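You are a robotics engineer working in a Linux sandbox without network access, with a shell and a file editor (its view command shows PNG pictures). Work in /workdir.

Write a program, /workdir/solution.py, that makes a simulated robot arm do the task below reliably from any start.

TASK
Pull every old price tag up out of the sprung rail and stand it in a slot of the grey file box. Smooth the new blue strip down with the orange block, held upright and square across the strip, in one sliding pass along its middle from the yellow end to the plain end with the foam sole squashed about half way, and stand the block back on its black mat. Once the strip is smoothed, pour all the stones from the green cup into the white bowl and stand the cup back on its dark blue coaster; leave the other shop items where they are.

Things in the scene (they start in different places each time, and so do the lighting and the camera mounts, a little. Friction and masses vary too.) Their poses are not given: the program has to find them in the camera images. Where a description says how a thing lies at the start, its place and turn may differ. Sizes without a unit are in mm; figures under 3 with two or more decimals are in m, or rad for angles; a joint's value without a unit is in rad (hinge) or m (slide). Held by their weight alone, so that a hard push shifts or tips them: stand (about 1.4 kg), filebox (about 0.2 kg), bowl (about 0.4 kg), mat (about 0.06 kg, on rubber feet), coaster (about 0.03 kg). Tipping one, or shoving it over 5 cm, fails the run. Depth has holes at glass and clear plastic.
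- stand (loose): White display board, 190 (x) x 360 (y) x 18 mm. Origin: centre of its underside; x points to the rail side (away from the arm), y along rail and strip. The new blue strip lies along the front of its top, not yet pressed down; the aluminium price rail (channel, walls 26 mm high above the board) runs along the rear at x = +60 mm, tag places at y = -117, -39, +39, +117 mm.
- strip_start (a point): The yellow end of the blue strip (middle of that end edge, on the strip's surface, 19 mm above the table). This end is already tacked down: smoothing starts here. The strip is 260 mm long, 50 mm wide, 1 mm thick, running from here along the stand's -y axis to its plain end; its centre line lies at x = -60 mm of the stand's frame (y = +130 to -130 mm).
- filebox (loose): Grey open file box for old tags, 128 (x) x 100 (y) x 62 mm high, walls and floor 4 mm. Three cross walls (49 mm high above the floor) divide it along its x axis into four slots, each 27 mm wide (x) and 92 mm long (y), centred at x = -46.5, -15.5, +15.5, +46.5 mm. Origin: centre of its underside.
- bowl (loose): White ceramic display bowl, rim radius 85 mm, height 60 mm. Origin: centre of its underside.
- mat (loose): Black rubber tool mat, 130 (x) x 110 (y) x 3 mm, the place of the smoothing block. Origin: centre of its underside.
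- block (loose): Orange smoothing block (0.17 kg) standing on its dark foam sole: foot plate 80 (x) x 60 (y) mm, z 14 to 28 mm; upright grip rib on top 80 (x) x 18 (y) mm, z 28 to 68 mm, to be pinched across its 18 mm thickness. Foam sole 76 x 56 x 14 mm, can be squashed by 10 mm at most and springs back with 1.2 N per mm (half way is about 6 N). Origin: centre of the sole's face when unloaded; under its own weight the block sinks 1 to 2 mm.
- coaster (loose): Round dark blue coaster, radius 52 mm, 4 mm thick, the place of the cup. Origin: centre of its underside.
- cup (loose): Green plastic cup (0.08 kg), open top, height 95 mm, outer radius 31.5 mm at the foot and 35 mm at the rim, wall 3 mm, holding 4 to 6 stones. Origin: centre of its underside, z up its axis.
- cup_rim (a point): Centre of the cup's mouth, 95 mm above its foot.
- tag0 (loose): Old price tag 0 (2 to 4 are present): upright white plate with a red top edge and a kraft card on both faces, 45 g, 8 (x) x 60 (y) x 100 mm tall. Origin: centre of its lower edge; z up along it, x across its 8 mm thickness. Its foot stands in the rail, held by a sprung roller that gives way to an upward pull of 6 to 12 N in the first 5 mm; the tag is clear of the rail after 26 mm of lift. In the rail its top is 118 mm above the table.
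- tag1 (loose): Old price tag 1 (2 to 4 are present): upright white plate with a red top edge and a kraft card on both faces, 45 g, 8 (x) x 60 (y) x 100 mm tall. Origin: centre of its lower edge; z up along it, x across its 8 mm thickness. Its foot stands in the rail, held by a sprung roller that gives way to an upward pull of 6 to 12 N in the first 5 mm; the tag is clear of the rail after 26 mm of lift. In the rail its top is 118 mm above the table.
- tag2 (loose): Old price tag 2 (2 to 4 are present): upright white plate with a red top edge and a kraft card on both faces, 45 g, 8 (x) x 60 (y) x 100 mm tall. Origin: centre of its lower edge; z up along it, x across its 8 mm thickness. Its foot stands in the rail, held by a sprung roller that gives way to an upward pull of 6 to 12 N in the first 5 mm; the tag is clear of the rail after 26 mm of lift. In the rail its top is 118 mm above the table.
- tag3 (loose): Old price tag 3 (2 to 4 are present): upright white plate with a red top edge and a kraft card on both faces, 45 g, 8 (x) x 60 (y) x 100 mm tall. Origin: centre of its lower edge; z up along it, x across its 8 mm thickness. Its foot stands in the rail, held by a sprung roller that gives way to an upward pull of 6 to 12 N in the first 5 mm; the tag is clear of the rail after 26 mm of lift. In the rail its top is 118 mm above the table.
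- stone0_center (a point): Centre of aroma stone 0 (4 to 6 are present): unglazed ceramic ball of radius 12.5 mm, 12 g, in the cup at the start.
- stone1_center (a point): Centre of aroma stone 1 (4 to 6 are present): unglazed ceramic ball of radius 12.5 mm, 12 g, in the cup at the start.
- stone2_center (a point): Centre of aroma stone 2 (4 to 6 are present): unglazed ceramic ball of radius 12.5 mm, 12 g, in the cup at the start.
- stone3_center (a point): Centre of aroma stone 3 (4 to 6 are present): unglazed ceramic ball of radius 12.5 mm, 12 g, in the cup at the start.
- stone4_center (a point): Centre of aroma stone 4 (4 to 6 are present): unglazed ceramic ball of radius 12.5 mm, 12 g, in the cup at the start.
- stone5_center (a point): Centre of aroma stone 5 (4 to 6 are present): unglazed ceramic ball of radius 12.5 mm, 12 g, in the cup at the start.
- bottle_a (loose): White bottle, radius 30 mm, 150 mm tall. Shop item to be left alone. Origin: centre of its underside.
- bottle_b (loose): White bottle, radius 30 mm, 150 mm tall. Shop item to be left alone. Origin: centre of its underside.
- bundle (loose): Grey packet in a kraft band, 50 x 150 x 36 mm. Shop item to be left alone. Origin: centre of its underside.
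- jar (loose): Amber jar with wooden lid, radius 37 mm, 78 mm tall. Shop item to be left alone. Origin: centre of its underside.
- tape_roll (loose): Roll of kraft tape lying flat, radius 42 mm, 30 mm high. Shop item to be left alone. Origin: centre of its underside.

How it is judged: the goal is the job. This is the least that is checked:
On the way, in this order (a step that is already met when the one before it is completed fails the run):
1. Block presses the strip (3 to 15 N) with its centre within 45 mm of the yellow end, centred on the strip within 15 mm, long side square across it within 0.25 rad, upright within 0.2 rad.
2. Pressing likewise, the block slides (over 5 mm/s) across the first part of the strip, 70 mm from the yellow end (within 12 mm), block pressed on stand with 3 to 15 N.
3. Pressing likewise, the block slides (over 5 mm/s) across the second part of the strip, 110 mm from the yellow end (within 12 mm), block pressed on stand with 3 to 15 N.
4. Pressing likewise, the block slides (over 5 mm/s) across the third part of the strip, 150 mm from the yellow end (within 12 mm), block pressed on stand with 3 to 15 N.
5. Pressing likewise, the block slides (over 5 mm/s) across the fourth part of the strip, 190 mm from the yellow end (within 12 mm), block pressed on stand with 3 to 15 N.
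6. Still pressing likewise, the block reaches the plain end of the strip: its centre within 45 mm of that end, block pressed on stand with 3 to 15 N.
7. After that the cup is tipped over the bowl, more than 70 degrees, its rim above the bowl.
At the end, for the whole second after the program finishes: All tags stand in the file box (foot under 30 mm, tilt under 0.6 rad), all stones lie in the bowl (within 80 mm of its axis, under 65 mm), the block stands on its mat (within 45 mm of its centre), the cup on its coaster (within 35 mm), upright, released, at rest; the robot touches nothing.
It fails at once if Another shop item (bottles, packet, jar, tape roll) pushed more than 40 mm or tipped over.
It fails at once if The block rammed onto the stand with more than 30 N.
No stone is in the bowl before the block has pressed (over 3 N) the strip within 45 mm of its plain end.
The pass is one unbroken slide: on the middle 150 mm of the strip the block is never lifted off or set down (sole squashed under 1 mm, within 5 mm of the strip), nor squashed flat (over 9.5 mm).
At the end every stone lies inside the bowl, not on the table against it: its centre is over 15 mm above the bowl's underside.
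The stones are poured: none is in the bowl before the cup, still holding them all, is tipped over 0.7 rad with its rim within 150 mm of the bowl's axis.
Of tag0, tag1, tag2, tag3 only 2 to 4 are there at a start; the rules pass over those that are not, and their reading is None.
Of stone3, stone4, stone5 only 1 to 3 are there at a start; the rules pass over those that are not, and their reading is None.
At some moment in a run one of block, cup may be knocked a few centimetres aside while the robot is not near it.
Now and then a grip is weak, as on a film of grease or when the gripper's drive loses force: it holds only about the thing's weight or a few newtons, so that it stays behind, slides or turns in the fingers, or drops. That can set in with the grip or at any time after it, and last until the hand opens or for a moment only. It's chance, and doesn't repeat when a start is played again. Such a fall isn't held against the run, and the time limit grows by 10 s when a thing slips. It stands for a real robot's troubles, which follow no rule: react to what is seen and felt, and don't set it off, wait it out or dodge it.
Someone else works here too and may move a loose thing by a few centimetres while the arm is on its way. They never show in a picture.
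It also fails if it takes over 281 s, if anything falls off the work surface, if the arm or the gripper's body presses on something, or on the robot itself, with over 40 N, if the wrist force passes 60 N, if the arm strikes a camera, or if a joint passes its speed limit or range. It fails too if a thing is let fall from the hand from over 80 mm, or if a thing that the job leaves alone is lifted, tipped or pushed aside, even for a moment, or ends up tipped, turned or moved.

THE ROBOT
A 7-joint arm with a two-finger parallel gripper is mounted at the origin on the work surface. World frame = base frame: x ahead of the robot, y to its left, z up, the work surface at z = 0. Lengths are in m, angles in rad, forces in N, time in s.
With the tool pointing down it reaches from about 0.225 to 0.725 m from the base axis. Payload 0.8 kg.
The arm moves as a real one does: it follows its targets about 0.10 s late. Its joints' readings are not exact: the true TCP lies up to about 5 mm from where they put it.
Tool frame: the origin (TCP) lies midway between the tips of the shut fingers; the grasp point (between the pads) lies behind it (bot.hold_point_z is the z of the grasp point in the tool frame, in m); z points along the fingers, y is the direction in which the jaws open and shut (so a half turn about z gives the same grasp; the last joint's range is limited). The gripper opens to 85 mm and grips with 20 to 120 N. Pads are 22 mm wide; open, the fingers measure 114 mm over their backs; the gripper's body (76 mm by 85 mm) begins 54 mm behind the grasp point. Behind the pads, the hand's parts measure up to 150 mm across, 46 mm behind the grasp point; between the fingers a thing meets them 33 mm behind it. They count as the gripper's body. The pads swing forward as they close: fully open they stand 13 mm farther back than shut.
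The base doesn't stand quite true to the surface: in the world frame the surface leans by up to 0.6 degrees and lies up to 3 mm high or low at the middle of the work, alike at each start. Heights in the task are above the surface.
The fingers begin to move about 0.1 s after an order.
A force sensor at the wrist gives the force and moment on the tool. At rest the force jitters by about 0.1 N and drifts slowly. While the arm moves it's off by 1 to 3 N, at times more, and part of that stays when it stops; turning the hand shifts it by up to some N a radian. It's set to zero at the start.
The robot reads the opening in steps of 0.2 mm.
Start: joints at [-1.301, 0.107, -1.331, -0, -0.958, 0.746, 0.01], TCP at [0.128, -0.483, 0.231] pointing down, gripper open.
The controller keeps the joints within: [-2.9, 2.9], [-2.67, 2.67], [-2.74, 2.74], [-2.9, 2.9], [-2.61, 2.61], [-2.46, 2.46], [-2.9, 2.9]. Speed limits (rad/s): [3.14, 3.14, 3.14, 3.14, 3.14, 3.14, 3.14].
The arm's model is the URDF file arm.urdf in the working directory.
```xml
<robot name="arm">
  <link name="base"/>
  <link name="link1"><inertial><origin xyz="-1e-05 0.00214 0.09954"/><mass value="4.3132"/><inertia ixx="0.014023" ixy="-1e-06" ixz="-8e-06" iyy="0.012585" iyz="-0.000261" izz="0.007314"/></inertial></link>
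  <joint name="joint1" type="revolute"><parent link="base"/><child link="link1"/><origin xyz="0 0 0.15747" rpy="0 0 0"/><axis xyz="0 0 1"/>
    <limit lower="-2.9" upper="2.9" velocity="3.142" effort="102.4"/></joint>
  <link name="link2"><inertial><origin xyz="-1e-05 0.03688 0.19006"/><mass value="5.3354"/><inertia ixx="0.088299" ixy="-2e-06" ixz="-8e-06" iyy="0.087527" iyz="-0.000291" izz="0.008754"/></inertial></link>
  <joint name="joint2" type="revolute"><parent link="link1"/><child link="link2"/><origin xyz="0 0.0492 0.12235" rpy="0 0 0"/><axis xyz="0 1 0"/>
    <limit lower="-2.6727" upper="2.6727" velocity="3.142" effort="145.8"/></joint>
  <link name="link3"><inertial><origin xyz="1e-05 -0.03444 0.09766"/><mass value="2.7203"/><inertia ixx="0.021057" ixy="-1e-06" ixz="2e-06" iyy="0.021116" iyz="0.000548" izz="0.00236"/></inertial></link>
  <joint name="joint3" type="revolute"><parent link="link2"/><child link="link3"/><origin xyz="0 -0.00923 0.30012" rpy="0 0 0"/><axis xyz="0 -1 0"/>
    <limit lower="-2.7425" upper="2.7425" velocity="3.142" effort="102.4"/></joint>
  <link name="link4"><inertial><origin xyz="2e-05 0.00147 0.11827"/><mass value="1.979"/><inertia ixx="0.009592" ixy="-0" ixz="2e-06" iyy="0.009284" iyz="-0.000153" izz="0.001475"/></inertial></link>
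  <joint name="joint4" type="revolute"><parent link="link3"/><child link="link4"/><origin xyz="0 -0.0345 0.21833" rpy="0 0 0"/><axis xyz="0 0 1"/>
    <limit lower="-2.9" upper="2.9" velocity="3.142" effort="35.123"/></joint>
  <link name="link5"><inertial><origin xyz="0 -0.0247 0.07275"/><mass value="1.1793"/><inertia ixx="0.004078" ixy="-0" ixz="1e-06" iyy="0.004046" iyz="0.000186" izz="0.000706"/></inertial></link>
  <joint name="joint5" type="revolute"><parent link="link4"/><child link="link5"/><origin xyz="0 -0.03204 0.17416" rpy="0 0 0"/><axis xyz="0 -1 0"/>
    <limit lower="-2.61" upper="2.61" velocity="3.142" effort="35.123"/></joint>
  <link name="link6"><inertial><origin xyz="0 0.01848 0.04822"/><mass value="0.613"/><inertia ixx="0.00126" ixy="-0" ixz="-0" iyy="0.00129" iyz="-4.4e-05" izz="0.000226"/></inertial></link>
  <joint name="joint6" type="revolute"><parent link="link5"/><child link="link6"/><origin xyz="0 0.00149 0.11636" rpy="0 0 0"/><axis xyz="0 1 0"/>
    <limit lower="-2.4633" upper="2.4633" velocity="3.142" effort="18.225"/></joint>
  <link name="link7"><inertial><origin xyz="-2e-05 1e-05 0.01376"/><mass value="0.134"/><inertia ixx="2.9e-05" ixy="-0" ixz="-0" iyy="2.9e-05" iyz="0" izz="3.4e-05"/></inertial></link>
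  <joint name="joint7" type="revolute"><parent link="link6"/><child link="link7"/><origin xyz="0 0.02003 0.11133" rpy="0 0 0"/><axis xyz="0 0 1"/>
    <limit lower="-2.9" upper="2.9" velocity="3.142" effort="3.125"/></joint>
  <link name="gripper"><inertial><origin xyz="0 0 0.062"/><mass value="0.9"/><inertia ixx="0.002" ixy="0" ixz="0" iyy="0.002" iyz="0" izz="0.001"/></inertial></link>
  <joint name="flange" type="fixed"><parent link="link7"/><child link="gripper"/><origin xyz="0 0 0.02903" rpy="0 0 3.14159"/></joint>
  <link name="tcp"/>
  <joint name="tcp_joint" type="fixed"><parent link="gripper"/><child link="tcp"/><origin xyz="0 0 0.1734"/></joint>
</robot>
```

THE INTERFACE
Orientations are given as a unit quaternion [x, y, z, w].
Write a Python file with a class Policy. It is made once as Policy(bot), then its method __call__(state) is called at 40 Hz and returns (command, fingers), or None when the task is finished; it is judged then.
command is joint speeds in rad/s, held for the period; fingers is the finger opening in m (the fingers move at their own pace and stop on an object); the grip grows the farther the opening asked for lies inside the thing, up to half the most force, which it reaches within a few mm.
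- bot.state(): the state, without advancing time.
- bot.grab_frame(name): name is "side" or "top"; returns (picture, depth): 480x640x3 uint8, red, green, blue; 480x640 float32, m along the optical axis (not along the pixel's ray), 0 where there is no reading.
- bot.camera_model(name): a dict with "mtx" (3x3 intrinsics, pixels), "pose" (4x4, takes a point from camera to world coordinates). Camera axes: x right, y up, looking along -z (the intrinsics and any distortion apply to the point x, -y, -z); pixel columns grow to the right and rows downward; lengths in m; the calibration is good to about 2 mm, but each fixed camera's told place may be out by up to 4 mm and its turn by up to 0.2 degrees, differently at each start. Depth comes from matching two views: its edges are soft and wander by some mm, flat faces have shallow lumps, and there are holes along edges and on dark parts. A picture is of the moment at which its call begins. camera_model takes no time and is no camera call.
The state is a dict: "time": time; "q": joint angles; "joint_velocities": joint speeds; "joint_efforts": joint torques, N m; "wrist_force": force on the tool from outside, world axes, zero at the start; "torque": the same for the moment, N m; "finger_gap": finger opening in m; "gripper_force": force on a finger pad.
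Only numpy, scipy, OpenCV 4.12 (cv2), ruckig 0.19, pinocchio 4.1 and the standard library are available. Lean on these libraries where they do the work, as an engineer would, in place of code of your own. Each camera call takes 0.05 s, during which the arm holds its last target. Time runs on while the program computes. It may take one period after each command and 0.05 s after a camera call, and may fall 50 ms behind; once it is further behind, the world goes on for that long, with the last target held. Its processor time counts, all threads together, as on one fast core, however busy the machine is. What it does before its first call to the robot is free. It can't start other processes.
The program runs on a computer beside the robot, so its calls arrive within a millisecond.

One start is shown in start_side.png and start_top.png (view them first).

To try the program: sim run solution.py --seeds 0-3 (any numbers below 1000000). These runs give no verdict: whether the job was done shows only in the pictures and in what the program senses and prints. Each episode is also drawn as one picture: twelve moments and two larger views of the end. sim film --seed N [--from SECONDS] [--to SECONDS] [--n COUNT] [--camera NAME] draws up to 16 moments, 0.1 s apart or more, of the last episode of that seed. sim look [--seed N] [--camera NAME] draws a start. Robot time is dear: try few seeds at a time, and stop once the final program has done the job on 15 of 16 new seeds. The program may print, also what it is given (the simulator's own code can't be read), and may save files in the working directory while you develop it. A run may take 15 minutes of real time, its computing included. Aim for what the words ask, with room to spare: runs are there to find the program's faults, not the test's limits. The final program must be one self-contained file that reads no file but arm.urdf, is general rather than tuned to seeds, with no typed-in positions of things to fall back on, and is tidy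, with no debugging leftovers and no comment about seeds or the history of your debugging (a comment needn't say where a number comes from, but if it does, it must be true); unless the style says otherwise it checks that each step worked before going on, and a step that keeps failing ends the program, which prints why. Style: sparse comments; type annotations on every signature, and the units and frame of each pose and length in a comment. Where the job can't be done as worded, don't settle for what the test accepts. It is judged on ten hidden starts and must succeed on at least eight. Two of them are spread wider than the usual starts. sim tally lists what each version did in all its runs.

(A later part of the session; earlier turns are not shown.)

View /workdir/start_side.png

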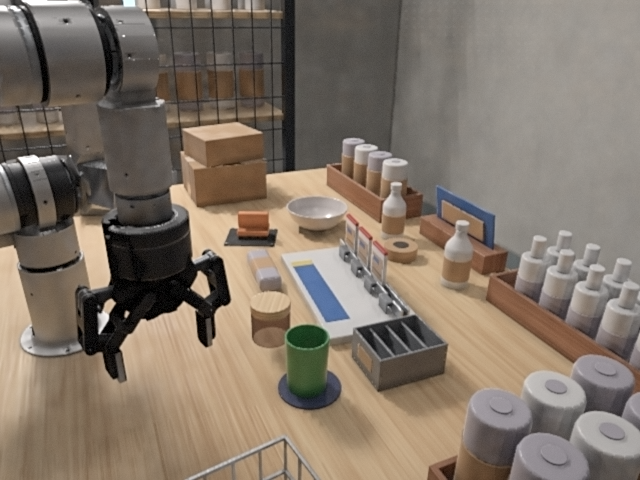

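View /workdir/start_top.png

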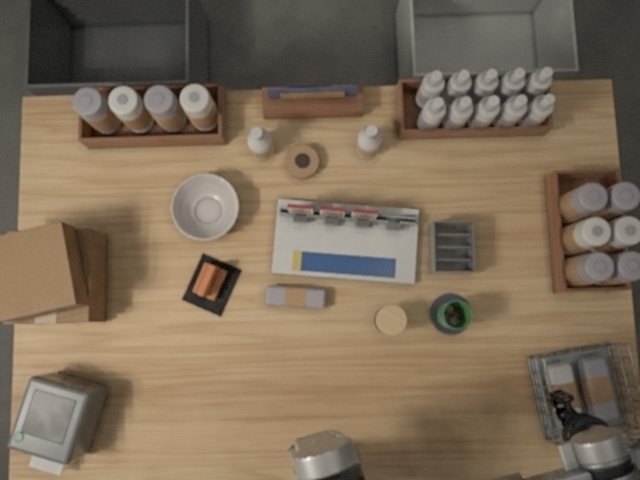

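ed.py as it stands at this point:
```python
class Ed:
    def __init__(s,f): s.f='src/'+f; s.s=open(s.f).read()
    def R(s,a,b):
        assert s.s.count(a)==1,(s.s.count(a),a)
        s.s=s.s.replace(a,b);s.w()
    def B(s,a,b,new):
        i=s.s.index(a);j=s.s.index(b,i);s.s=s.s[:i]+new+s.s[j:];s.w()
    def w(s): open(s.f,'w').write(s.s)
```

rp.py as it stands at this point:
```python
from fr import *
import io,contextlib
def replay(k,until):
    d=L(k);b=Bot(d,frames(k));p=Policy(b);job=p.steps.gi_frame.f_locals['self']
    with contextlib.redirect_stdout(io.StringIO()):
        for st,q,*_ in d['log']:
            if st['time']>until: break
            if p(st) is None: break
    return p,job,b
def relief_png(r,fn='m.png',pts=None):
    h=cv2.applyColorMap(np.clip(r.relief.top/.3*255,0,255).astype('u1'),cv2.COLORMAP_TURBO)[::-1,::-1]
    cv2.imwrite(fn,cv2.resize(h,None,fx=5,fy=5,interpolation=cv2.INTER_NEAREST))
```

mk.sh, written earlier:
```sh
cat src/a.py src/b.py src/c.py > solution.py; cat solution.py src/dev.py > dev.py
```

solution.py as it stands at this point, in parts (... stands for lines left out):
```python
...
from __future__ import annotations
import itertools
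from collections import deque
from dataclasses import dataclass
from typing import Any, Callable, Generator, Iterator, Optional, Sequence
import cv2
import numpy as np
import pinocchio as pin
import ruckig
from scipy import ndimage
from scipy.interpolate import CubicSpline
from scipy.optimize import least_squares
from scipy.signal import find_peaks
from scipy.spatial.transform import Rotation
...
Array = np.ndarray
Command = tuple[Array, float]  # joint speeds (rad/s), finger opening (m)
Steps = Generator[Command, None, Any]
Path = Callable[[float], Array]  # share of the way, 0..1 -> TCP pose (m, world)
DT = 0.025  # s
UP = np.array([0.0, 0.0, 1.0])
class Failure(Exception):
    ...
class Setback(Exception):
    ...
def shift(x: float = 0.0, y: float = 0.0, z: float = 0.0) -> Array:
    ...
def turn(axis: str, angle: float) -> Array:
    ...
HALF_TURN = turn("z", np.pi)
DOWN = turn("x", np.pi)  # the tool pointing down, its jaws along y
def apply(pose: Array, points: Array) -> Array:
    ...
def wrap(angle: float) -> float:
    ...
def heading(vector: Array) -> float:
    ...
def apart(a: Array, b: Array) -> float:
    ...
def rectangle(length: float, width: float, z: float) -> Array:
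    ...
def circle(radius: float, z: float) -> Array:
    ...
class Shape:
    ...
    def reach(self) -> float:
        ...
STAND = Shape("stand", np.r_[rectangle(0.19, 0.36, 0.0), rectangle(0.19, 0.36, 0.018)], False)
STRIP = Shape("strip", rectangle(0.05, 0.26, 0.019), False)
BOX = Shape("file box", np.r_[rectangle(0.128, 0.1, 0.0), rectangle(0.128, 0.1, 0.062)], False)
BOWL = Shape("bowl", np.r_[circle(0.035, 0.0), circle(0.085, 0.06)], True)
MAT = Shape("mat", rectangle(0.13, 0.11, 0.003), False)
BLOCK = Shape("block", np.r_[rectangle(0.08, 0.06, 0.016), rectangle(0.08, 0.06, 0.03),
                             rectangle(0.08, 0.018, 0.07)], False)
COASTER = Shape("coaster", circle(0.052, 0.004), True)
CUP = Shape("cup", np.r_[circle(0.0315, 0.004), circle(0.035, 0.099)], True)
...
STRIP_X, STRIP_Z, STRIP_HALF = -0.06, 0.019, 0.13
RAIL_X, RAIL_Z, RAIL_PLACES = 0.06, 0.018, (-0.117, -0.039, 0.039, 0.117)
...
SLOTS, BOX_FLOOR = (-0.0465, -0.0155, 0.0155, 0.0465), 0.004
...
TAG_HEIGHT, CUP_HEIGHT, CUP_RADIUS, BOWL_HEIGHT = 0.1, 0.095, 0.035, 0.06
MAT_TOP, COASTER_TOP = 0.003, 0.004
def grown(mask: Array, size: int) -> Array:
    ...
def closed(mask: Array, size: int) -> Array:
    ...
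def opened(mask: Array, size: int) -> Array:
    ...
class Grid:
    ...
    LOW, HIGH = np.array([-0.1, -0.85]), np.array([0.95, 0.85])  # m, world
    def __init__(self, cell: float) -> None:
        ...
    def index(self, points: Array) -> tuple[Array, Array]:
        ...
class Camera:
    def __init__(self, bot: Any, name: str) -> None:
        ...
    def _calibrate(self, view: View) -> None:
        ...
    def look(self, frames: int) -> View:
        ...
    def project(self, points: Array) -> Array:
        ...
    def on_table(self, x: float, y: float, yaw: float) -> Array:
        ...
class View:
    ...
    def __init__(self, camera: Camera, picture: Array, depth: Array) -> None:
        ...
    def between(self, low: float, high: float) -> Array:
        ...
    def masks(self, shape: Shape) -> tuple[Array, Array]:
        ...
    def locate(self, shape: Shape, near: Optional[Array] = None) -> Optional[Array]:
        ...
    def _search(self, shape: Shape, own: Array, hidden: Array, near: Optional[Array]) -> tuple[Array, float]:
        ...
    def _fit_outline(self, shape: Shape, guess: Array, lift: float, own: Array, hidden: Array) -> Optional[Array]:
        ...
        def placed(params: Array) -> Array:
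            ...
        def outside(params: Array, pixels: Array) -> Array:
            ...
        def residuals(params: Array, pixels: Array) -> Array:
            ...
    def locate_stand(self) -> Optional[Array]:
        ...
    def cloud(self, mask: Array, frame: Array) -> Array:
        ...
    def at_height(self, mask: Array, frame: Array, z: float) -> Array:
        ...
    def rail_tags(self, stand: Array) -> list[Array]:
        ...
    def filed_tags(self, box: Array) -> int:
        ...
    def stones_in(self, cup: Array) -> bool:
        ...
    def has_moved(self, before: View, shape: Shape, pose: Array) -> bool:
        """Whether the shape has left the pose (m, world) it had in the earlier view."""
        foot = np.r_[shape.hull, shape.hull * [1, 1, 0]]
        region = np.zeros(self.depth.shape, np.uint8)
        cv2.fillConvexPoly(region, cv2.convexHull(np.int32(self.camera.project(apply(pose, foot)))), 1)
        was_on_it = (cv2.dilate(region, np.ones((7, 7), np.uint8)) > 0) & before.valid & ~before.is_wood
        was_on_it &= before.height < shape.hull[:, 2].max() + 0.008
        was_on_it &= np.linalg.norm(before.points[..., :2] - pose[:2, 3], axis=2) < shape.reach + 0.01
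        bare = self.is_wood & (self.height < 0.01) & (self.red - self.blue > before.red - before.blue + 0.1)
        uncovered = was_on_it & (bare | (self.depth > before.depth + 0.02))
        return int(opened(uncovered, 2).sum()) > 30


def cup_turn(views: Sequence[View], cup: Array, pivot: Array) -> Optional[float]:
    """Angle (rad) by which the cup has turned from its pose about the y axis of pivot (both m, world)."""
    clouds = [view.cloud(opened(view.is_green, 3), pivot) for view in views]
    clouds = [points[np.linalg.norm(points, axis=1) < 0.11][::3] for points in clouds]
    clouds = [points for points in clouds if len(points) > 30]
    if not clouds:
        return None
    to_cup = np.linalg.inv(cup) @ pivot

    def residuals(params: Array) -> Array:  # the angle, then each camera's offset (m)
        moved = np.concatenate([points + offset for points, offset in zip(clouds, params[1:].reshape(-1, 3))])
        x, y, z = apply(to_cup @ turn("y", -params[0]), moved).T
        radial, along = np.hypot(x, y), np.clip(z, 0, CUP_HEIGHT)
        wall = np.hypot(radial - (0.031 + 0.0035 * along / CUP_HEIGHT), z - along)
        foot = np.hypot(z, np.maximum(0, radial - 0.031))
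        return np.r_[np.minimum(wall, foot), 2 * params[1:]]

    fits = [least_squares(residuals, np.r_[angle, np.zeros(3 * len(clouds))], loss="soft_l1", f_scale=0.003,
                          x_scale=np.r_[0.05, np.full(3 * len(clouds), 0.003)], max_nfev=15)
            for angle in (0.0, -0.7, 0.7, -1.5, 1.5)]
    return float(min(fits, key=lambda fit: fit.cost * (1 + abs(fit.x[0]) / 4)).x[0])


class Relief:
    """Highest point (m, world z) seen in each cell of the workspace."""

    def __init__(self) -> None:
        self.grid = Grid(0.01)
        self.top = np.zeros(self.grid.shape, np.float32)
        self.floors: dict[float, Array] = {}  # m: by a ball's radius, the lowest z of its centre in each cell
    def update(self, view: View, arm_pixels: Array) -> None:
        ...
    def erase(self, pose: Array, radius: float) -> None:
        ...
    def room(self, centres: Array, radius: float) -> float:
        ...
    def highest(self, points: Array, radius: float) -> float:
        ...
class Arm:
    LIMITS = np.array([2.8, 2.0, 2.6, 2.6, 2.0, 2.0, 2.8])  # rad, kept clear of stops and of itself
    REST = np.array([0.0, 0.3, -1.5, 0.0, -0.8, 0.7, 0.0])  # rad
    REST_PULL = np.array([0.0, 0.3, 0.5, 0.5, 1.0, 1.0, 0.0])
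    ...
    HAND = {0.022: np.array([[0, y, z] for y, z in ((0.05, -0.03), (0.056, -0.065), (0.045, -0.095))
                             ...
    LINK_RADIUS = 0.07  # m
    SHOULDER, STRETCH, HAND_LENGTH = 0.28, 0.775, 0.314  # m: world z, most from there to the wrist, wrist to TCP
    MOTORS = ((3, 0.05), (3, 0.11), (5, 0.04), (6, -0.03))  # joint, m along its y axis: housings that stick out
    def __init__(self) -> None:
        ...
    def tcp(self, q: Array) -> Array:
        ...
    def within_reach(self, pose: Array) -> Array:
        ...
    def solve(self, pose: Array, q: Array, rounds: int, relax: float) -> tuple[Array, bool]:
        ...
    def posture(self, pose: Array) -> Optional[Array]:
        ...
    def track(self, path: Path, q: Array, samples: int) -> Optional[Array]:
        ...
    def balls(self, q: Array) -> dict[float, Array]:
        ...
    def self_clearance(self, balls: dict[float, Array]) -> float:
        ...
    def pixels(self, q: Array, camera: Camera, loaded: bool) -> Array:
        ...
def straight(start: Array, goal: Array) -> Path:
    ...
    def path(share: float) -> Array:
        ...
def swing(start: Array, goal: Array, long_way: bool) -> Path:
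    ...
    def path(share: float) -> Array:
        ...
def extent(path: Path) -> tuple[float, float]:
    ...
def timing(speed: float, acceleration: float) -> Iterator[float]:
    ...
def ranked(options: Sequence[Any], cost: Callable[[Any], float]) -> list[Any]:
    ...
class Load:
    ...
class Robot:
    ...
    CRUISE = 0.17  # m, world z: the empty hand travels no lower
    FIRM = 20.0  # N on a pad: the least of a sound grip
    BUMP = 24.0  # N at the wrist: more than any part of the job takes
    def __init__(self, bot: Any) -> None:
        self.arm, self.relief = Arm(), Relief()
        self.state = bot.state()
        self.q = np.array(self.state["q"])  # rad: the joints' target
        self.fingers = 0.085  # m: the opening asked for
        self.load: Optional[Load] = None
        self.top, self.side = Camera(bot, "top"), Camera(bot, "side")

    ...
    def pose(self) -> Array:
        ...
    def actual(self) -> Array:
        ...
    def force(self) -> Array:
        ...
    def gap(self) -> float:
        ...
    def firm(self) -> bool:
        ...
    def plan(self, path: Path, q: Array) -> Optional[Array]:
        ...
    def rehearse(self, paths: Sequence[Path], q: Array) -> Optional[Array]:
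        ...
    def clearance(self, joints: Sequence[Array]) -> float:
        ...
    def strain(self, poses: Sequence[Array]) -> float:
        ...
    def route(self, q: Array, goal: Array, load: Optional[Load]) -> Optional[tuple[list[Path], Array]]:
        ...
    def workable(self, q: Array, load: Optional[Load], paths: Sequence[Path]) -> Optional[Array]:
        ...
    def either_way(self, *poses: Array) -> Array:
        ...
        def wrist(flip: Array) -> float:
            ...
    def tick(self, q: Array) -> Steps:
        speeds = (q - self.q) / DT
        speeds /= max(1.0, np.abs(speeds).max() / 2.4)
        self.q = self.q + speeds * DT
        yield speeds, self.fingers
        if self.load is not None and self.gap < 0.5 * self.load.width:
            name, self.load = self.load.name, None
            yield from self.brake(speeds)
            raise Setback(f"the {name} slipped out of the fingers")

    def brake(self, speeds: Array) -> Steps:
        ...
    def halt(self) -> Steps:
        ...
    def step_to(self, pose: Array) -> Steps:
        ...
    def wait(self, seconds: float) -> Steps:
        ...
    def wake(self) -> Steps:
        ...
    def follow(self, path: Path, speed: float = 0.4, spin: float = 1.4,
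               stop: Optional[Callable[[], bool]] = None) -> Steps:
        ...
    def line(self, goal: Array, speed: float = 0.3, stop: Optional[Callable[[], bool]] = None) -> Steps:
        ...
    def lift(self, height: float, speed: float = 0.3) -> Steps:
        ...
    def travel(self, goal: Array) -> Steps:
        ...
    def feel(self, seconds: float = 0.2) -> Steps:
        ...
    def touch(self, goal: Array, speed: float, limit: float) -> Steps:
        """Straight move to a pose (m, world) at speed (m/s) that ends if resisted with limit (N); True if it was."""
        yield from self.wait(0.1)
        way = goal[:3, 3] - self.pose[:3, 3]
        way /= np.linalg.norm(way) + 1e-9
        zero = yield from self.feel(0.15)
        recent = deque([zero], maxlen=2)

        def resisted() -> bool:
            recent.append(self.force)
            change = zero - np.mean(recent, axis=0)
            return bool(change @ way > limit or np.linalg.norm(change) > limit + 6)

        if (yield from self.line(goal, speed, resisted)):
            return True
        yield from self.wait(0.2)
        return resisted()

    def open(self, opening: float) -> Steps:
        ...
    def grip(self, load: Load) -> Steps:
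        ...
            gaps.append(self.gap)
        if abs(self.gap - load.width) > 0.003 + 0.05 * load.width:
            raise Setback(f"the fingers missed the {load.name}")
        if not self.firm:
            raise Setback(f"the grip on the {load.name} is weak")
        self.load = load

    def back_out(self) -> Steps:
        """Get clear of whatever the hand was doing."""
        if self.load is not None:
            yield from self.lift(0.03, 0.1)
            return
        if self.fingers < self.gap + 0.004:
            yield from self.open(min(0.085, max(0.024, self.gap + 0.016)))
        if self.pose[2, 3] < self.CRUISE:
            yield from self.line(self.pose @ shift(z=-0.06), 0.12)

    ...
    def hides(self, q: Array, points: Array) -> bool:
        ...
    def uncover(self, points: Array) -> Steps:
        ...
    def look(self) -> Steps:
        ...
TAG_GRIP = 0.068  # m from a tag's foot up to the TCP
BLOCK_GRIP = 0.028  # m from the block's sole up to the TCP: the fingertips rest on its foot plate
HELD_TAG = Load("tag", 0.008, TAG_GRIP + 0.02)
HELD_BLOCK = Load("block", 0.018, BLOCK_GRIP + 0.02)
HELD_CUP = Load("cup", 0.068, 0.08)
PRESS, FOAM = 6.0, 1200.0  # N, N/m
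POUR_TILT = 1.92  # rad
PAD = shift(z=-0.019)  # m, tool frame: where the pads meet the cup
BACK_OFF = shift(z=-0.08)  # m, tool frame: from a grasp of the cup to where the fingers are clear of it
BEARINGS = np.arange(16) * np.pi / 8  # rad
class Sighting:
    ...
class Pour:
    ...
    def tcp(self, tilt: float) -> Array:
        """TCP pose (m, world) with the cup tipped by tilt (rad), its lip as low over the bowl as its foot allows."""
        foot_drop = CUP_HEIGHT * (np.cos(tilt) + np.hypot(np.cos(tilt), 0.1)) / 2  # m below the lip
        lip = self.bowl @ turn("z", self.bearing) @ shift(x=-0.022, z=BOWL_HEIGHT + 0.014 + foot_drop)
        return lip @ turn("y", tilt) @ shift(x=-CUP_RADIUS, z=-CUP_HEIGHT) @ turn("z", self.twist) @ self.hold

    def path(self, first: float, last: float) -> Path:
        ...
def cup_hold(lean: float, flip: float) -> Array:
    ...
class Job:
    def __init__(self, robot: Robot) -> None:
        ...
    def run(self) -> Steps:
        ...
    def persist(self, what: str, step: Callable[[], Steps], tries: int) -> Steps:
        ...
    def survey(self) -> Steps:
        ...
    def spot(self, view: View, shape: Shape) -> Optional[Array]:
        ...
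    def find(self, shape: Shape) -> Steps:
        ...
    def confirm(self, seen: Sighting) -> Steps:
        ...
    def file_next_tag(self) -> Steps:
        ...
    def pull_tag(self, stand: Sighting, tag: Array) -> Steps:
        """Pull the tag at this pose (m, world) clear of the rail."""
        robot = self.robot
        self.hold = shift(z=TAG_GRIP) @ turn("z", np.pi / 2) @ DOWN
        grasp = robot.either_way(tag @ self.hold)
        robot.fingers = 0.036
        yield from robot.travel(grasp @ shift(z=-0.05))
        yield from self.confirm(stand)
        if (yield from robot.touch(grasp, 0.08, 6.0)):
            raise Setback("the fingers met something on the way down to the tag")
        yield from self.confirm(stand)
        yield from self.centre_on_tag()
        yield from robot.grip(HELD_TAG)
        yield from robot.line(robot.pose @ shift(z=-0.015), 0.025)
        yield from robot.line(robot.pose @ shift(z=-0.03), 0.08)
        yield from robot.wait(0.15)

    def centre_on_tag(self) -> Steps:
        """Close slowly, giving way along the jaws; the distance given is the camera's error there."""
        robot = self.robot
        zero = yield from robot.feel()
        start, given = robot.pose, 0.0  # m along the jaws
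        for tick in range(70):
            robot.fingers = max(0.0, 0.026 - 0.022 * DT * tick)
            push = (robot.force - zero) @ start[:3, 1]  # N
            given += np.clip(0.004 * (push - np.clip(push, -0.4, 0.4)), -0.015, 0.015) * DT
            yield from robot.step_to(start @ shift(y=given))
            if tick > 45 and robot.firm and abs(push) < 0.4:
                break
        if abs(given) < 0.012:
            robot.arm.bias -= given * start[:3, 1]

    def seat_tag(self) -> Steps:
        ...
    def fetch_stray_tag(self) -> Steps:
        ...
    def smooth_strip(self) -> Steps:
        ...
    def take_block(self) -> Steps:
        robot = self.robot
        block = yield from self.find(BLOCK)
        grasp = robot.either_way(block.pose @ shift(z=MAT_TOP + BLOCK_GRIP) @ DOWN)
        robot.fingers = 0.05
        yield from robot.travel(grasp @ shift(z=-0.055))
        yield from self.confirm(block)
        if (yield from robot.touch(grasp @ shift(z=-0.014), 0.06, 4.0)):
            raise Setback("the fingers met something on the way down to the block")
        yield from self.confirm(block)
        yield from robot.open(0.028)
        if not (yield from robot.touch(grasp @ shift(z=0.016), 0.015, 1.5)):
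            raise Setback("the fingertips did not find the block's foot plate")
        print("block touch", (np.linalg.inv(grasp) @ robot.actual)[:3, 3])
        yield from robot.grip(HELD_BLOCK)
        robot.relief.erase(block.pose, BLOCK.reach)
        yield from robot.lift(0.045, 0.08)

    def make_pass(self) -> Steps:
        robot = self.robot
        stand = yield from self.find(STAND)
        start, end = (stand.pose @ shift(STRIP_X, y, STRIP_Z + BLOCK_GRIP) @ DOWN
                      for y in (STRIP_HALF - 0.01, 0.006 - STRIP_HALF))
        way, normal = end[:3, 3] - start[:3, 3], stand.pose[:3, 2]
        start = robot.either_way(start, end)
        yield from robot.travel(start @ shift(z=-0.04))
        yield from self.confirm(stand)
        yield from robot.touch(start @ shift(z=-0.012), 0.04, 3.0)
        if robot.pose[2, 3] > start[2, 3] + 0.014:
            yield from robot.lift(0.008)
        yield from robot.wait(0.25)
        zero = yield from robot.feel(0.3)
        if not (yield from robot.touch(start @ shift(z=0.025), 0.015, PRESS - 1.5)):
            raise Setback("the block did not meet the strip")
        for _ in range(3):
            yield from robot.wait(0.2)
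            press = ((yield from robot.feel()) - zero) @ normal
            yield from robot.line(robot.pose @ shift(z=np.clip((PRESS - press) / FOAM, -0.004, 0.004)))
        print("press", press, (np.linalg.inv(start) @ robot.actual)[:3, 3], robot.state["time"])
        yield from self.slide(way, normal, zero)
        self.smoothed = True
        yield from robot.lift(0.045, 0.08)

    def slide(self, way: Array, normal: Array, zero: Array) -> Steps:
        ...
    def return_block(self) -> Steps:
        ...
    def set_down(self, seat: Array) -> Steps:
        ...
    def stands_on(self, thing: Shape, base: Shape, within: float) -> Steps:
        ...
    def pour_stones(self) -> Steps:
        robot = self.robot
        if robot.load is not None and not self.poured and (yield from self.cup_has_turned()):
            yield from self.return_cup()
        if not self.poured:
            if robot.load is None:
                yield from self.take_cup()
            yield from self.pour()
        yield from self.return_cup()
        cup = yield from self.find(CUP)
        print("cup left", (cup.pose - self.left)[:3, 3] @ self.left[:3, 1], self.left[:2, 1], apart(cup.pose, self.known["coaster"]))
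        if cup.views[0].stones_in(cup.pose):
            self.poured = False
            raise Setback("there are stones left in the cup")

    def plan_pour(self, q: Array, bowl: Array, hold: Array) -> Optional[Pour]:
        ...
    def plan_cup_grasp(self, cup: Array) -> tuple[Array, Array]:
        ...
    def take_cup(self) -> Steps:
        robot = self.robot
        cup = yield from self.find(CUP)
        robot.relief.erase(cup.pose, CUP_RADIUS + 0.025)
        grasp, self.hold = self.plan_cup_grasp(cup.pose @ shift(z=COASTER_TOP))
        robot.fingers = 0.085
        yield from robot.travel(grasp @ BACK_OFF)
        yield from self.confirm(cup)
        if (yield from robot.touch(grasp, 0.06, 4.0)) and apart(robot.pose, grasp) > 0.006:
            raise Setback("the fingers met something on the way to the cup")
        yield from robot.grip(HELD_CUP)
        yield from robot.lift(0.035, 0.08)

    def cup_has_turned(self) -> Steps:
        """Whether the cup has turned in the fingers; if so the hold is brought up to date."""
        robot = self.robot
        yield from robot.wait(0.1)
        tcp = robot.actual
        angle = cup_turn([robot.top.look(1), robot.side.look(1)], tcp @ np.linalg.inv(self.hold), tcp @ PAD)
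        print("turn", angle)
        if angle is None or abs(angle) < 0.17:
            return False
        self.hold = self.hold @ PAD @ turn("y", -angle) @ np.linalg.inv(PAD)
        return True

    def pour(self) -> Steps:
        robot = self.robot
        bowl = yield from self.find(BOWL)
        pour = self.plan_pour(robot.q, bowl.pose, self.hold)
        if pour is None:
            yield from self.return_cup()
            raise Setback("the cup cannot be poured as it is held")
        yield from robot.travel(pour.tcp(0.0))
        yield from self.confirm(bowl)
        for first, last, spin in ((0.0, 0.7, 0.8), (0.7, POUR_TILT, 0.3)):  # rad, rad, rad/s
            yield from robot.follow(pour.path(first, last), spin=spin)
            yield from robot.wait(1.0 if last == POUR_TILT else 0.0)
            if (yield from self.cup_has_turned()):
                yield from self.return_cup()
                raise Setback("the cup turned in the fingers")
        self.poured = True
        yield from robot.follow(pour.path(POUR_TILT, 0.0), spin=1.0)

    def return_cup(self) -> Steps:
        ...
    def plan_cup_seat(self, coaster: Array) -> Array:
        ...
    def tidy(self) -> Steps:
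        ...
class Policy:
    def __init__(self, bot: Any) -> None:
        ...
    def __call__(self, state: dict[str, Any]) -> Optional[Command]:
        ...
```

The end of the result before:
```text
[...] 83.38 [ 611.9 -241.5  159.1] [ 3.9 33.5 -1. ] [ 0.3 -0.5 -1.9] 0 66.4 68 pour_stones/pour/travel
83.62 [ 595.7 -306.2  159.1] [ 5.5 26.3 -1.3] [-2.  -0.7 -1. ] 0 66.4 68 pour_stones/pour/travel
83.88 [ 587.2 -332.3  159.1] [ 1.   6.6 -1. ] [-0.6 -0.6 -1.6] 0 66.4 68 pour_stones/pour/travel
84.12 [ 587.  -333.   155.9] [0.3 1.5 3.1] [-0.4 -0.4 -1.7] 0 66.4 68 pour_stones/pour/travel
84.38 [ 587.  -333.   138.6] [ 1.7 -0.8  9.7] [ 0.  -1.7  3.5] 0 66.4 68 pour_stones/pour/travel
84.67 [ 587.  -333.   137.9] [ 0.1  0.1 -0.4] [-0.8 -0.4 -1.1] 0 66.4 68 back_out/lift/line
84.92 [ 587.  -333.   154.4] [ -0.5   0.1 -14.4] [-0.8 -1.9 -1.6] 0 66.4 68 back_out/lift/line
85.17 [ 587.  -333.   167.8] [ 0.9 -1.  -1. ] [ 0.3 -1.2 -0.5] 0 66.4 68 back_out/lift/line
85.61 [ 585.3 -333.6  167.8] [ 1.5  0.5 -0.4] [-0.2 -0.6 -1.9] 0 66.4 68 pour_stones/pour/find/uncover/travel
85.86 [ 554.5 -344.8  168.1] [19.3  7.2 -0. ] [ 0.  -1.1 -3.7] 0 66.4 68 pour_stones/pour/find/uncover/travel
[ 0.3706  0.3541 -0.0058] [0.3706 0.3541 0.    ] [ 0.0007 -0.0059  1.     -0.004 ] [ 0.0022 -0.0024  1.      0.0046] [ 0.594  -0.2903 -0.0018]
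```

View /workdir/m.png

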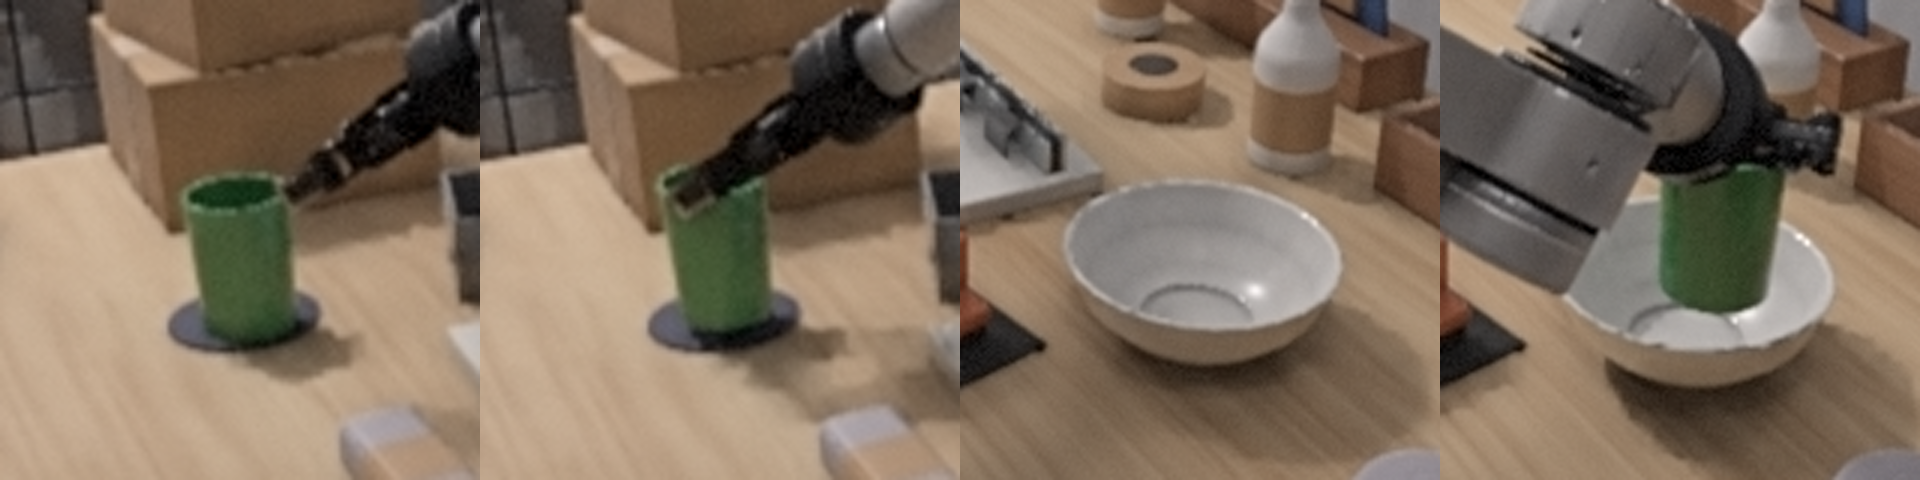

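```bash
cd /workdir; cp solution.py old_solution.py; python3 - <<'E'
from ed import Ed
a=Ed('a.py');b=Ed('b.py');c=Ed('c.py')
b.R("""        uncovered = was_on_it""","""        if shape is MAT or shape is COASTER:
            bare &= self.light > 1.4 * before.light
        uncovered = was_on_it""")
b.B("def cup_turn(","class Relief",'''def cup_slip(views: Sequence[View], cup: Array, pivot: Array) -> tuple[float, float]:
    """How far the cup has turned (rad) about the y axis of pivot and slid (m) along its own axis.

    cup and pivot are poses (m, world) as the first view's camera sees them; (0, 0) if the cup is hidden.
    """
    clouds = [apply(views[0].camera.table, view.cloud(opened(view.is_green, 3), view.camera.table))
              for view in views]
    clouds = [points[np.linalg.norm(points - pivot[:3, 3], axis=1) < 0.125][::3] for points in clouds]
    clouds = [points for points in clouds if len(points) > 30]
    if not clouds:
        return 0.0, 0.0
    to_cup, to_pivot = np.linalg.inv(cup) @ pivot, np.linalg.inv(pivot)

    def residuals(params: Array) -> Array:  # the turn, the slide, then each camera's offset in x and y
        points = np.concatenate([cloud + [*offset, 0] for cloud, offset in zip(clouds, params[2:].reshape(-1, 2))])
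        x, y, z = apply(shift(z=-params[1]) @ to_cup @ turn("y", -params[0]) @ to_pivot, points).T
        radial, along = np.hypot(x, y), np.clip(z, 0.002, CUP_HEIGHT - 0.002)
        wall = np.hypot(radial - (0.031 + 0.0035 * along / CUP_HEIGHT), z - along)
        foot = np.hypot(z, np.maximum(0, radial - 0.031))
        return np.r_[np.minimum(wall, foot), 0.3 * params[1], params[2:]]

    lengths = 1 + 2 * len(clouds)
    fits = [least_squares(residuals, np.r_[angle, np.zeros(lengths)], loss="soft_l1", f_scale=0.003,
                          x_scale=np.r_[0.05, np.full(lengths, 0.003)], max_nfev=15)
            for angle in (0.0, -0.7, 0.7, -1.5, 1.5)]
    angle, slide = min(fits, key=lambda fit: fit.cost * (1 + abs(fit.x[0]) / 4)).x[:2]
    return float(angle), float(slide)


''')
b.R("""        self.top, self.side = Camera(bot, "top"), Camera(bot, "side")
""","""        self.faltered = False  # the grip on the load has been felt to weaken
        self.top, self.side = Camera(bot, "top"), Camera(bot, "side")
        middle = np.array([0.5, 0.0, 0.0])  # m, table frame
        self.arm.bias[2] = (apply(self.top.table, middle)[2] - apply(self.side.table, middle)[2]) / 2
""")
b.R("""        yield speeds, self.fingers
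""","""        yield speeds, self.fingers
        self.faltered = self.load is not None and (self.faltered or not self.firm)
""")
b.R("""    def back_out(self)""",'''    def lift_off(self, height: float, speed: float) -> Steps:
        """Raise the load by height (m) at speed (m/s); if the grip weakens, put it back and let go."""
        start, name = self.pose, self.load.name
        yield from self.line(shift(z=height) @ start, speed, lambda: self.faltered)
        if self.faltered:
            yield from self.put_back(start)
            raise Setback(f"the grip on the {name} weakened")

    def put_back(self, start: Array) -> Steps:
        """Lower the load towards the TCP pose (m, world) it was taken at until it stands, and let go."""
        yield from self.touch(start, 0.04, 2.0)
        yield from self.open(min(0.085, self.gap + 0.018))

    def back_out(self)''')
c.R("""        yield from robot.line(robot.pose @ shift(z=-0.015), 0.025)
        yield from robot.line(robot.pose @ shift(z=-0.03), 0.08)
""","""        yield from robot.lift_off(0.015, 0.025)
        yield from robot.lift(0.03, 0.08)
""")
c.B("        yield from robot.open(0.028)","    def make_pass",'''        plate = yield from self.grip_block(grasp)
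        print("block touch", grasp[2, 3] - plate)
        if not self.smoothed and abs(grasp[2, 3] - plate) < 0.015:
            robot.arm.bias[2] += grasp[2, 3] - 0.003 - plate  # the sole gives 3 mm under its weight and the touch
        robot.relief.erase(block.pose, BLOCK.reach)
        yield from robot.lift_off(0.045, 0.08)

    def grip_block(self, grasp: Array) -> Steps:
        """Feel for the foot plate near this TCP pose (m, world) and grip there; returns the TCP's z (m)."""
        robot = self.robot
        yield from robot.open(0.028)
        if not (yield from robot.touch(grasp @ shift(z=0.016), 0.015, 1.5)):
            raise Setback("the fingertips did not find the block's foot plate")
        yield from robot.grip(HELD_BLOCK)
        return robot.pose[2, 3]

''')
c.B("        yield from robot.touch(start @ shift(z=-0.012)","        zero = yield","""        yield from self.set_down(start)
        if robot.faltered or robot.pose[2, 3] > start[2, 3] + 0.004:  # it has slid down in the fingers
            print("reseat")
            yield from self.grip_block(start)
        yield from robot.lift_off(0.009, 0.05)
        yield from robot.wait(0.25)
""")
c.R("""        if not (yield from robot.touch(start @ shift(z=0.025), 0.015, PRESS - 1.5)):""","""        if not (yield from robot.touch(start @ shift(z=0.02), 0.015, PRESS - 1.5)):""")
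c.R("""        yield from robot.lift(0.045, 0.08)

    def slide""","""        yield from robot.lift_off(0.045, 0.08)

    def slide""")
c.B("        yield from robot.lift(0.035, 0.08)","    def pour(self",'''        start = robot.pose
        yield from robot.lift_off(0.035, 0.08)
        if (yield from self.cup_has_slipped()):
            yield from robot.put_back(start)
            raise Setback("the cup slipped as it was lifted")

    def cup_has_slipped(self) -> Steps:
        """Whether the cup has turned or slid in the fingers; if so the hold is brought up to date."""
        robot = self.robot
        yield from robot.wait(0.15)
        tcp = robot.actual
        angle, slide = cup_slip([robot.top.look(1), robot.side.look(1)], tcp @ np.linalg.inv(self.hold), tcp @ PAD)
        print("slip", round(angle, 3), round(slide, 4))
        if abs(angle) < 0.17 and abs(slide) < 0.009:
            return False
        self.hold = shift(z=-slide) @ self.hold @ PAD @ turn("y", -angle) @ np.linalg.inv(PAD)
        return True

''')
c.s=c.s.replace("cup_has_turned","cup_has_slipped").replace("the cup turned in the fingers","the cup slipped in the fingers");c.w()
c.R("foot_drop = CUP_HEIGHT * (np.cos(tilt) + np.hypot(np.cos(tilt), 0.1)) / 2  # m below the lip","foot_drop = (CUP_HEIGHT + 0.015) * (np.cos(tilt) + np.hypot(np.cos(tilt), 0.1)) / 2  # m, with room to slip")
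E
sh mk.sh; cat > t4.py <<'E'
import solution as new, old_solution as old, sys
sys.modules['solution']=old
from rp import *
o=old.cup_turn
def spy(v,c,p):
    dz=shift(z=BZ)
    print(np.round(new.cup_slip(v,dz@c,dz@p),3),file=sys.stderr,end=' ');return o(v,c,p)
old.cup_turn=spy
for k,BZ in(('12613',0),('12614',.0033),('12616',-.0066)):
    replay(k,999);print()
E
python3 t4.py
```

```text



[-0.028  0.007] [-0.02   0.006] [-0.047  0.004] [0.018 0.004] [-0.001 -0.006] [-0.003  0.007] [-0.098 -0.001] [-0.039 -0.015] [-0.021 -0.014] [-0.044 -0.012] [-0.027 -0.016] [-0.04  -0.012]
```

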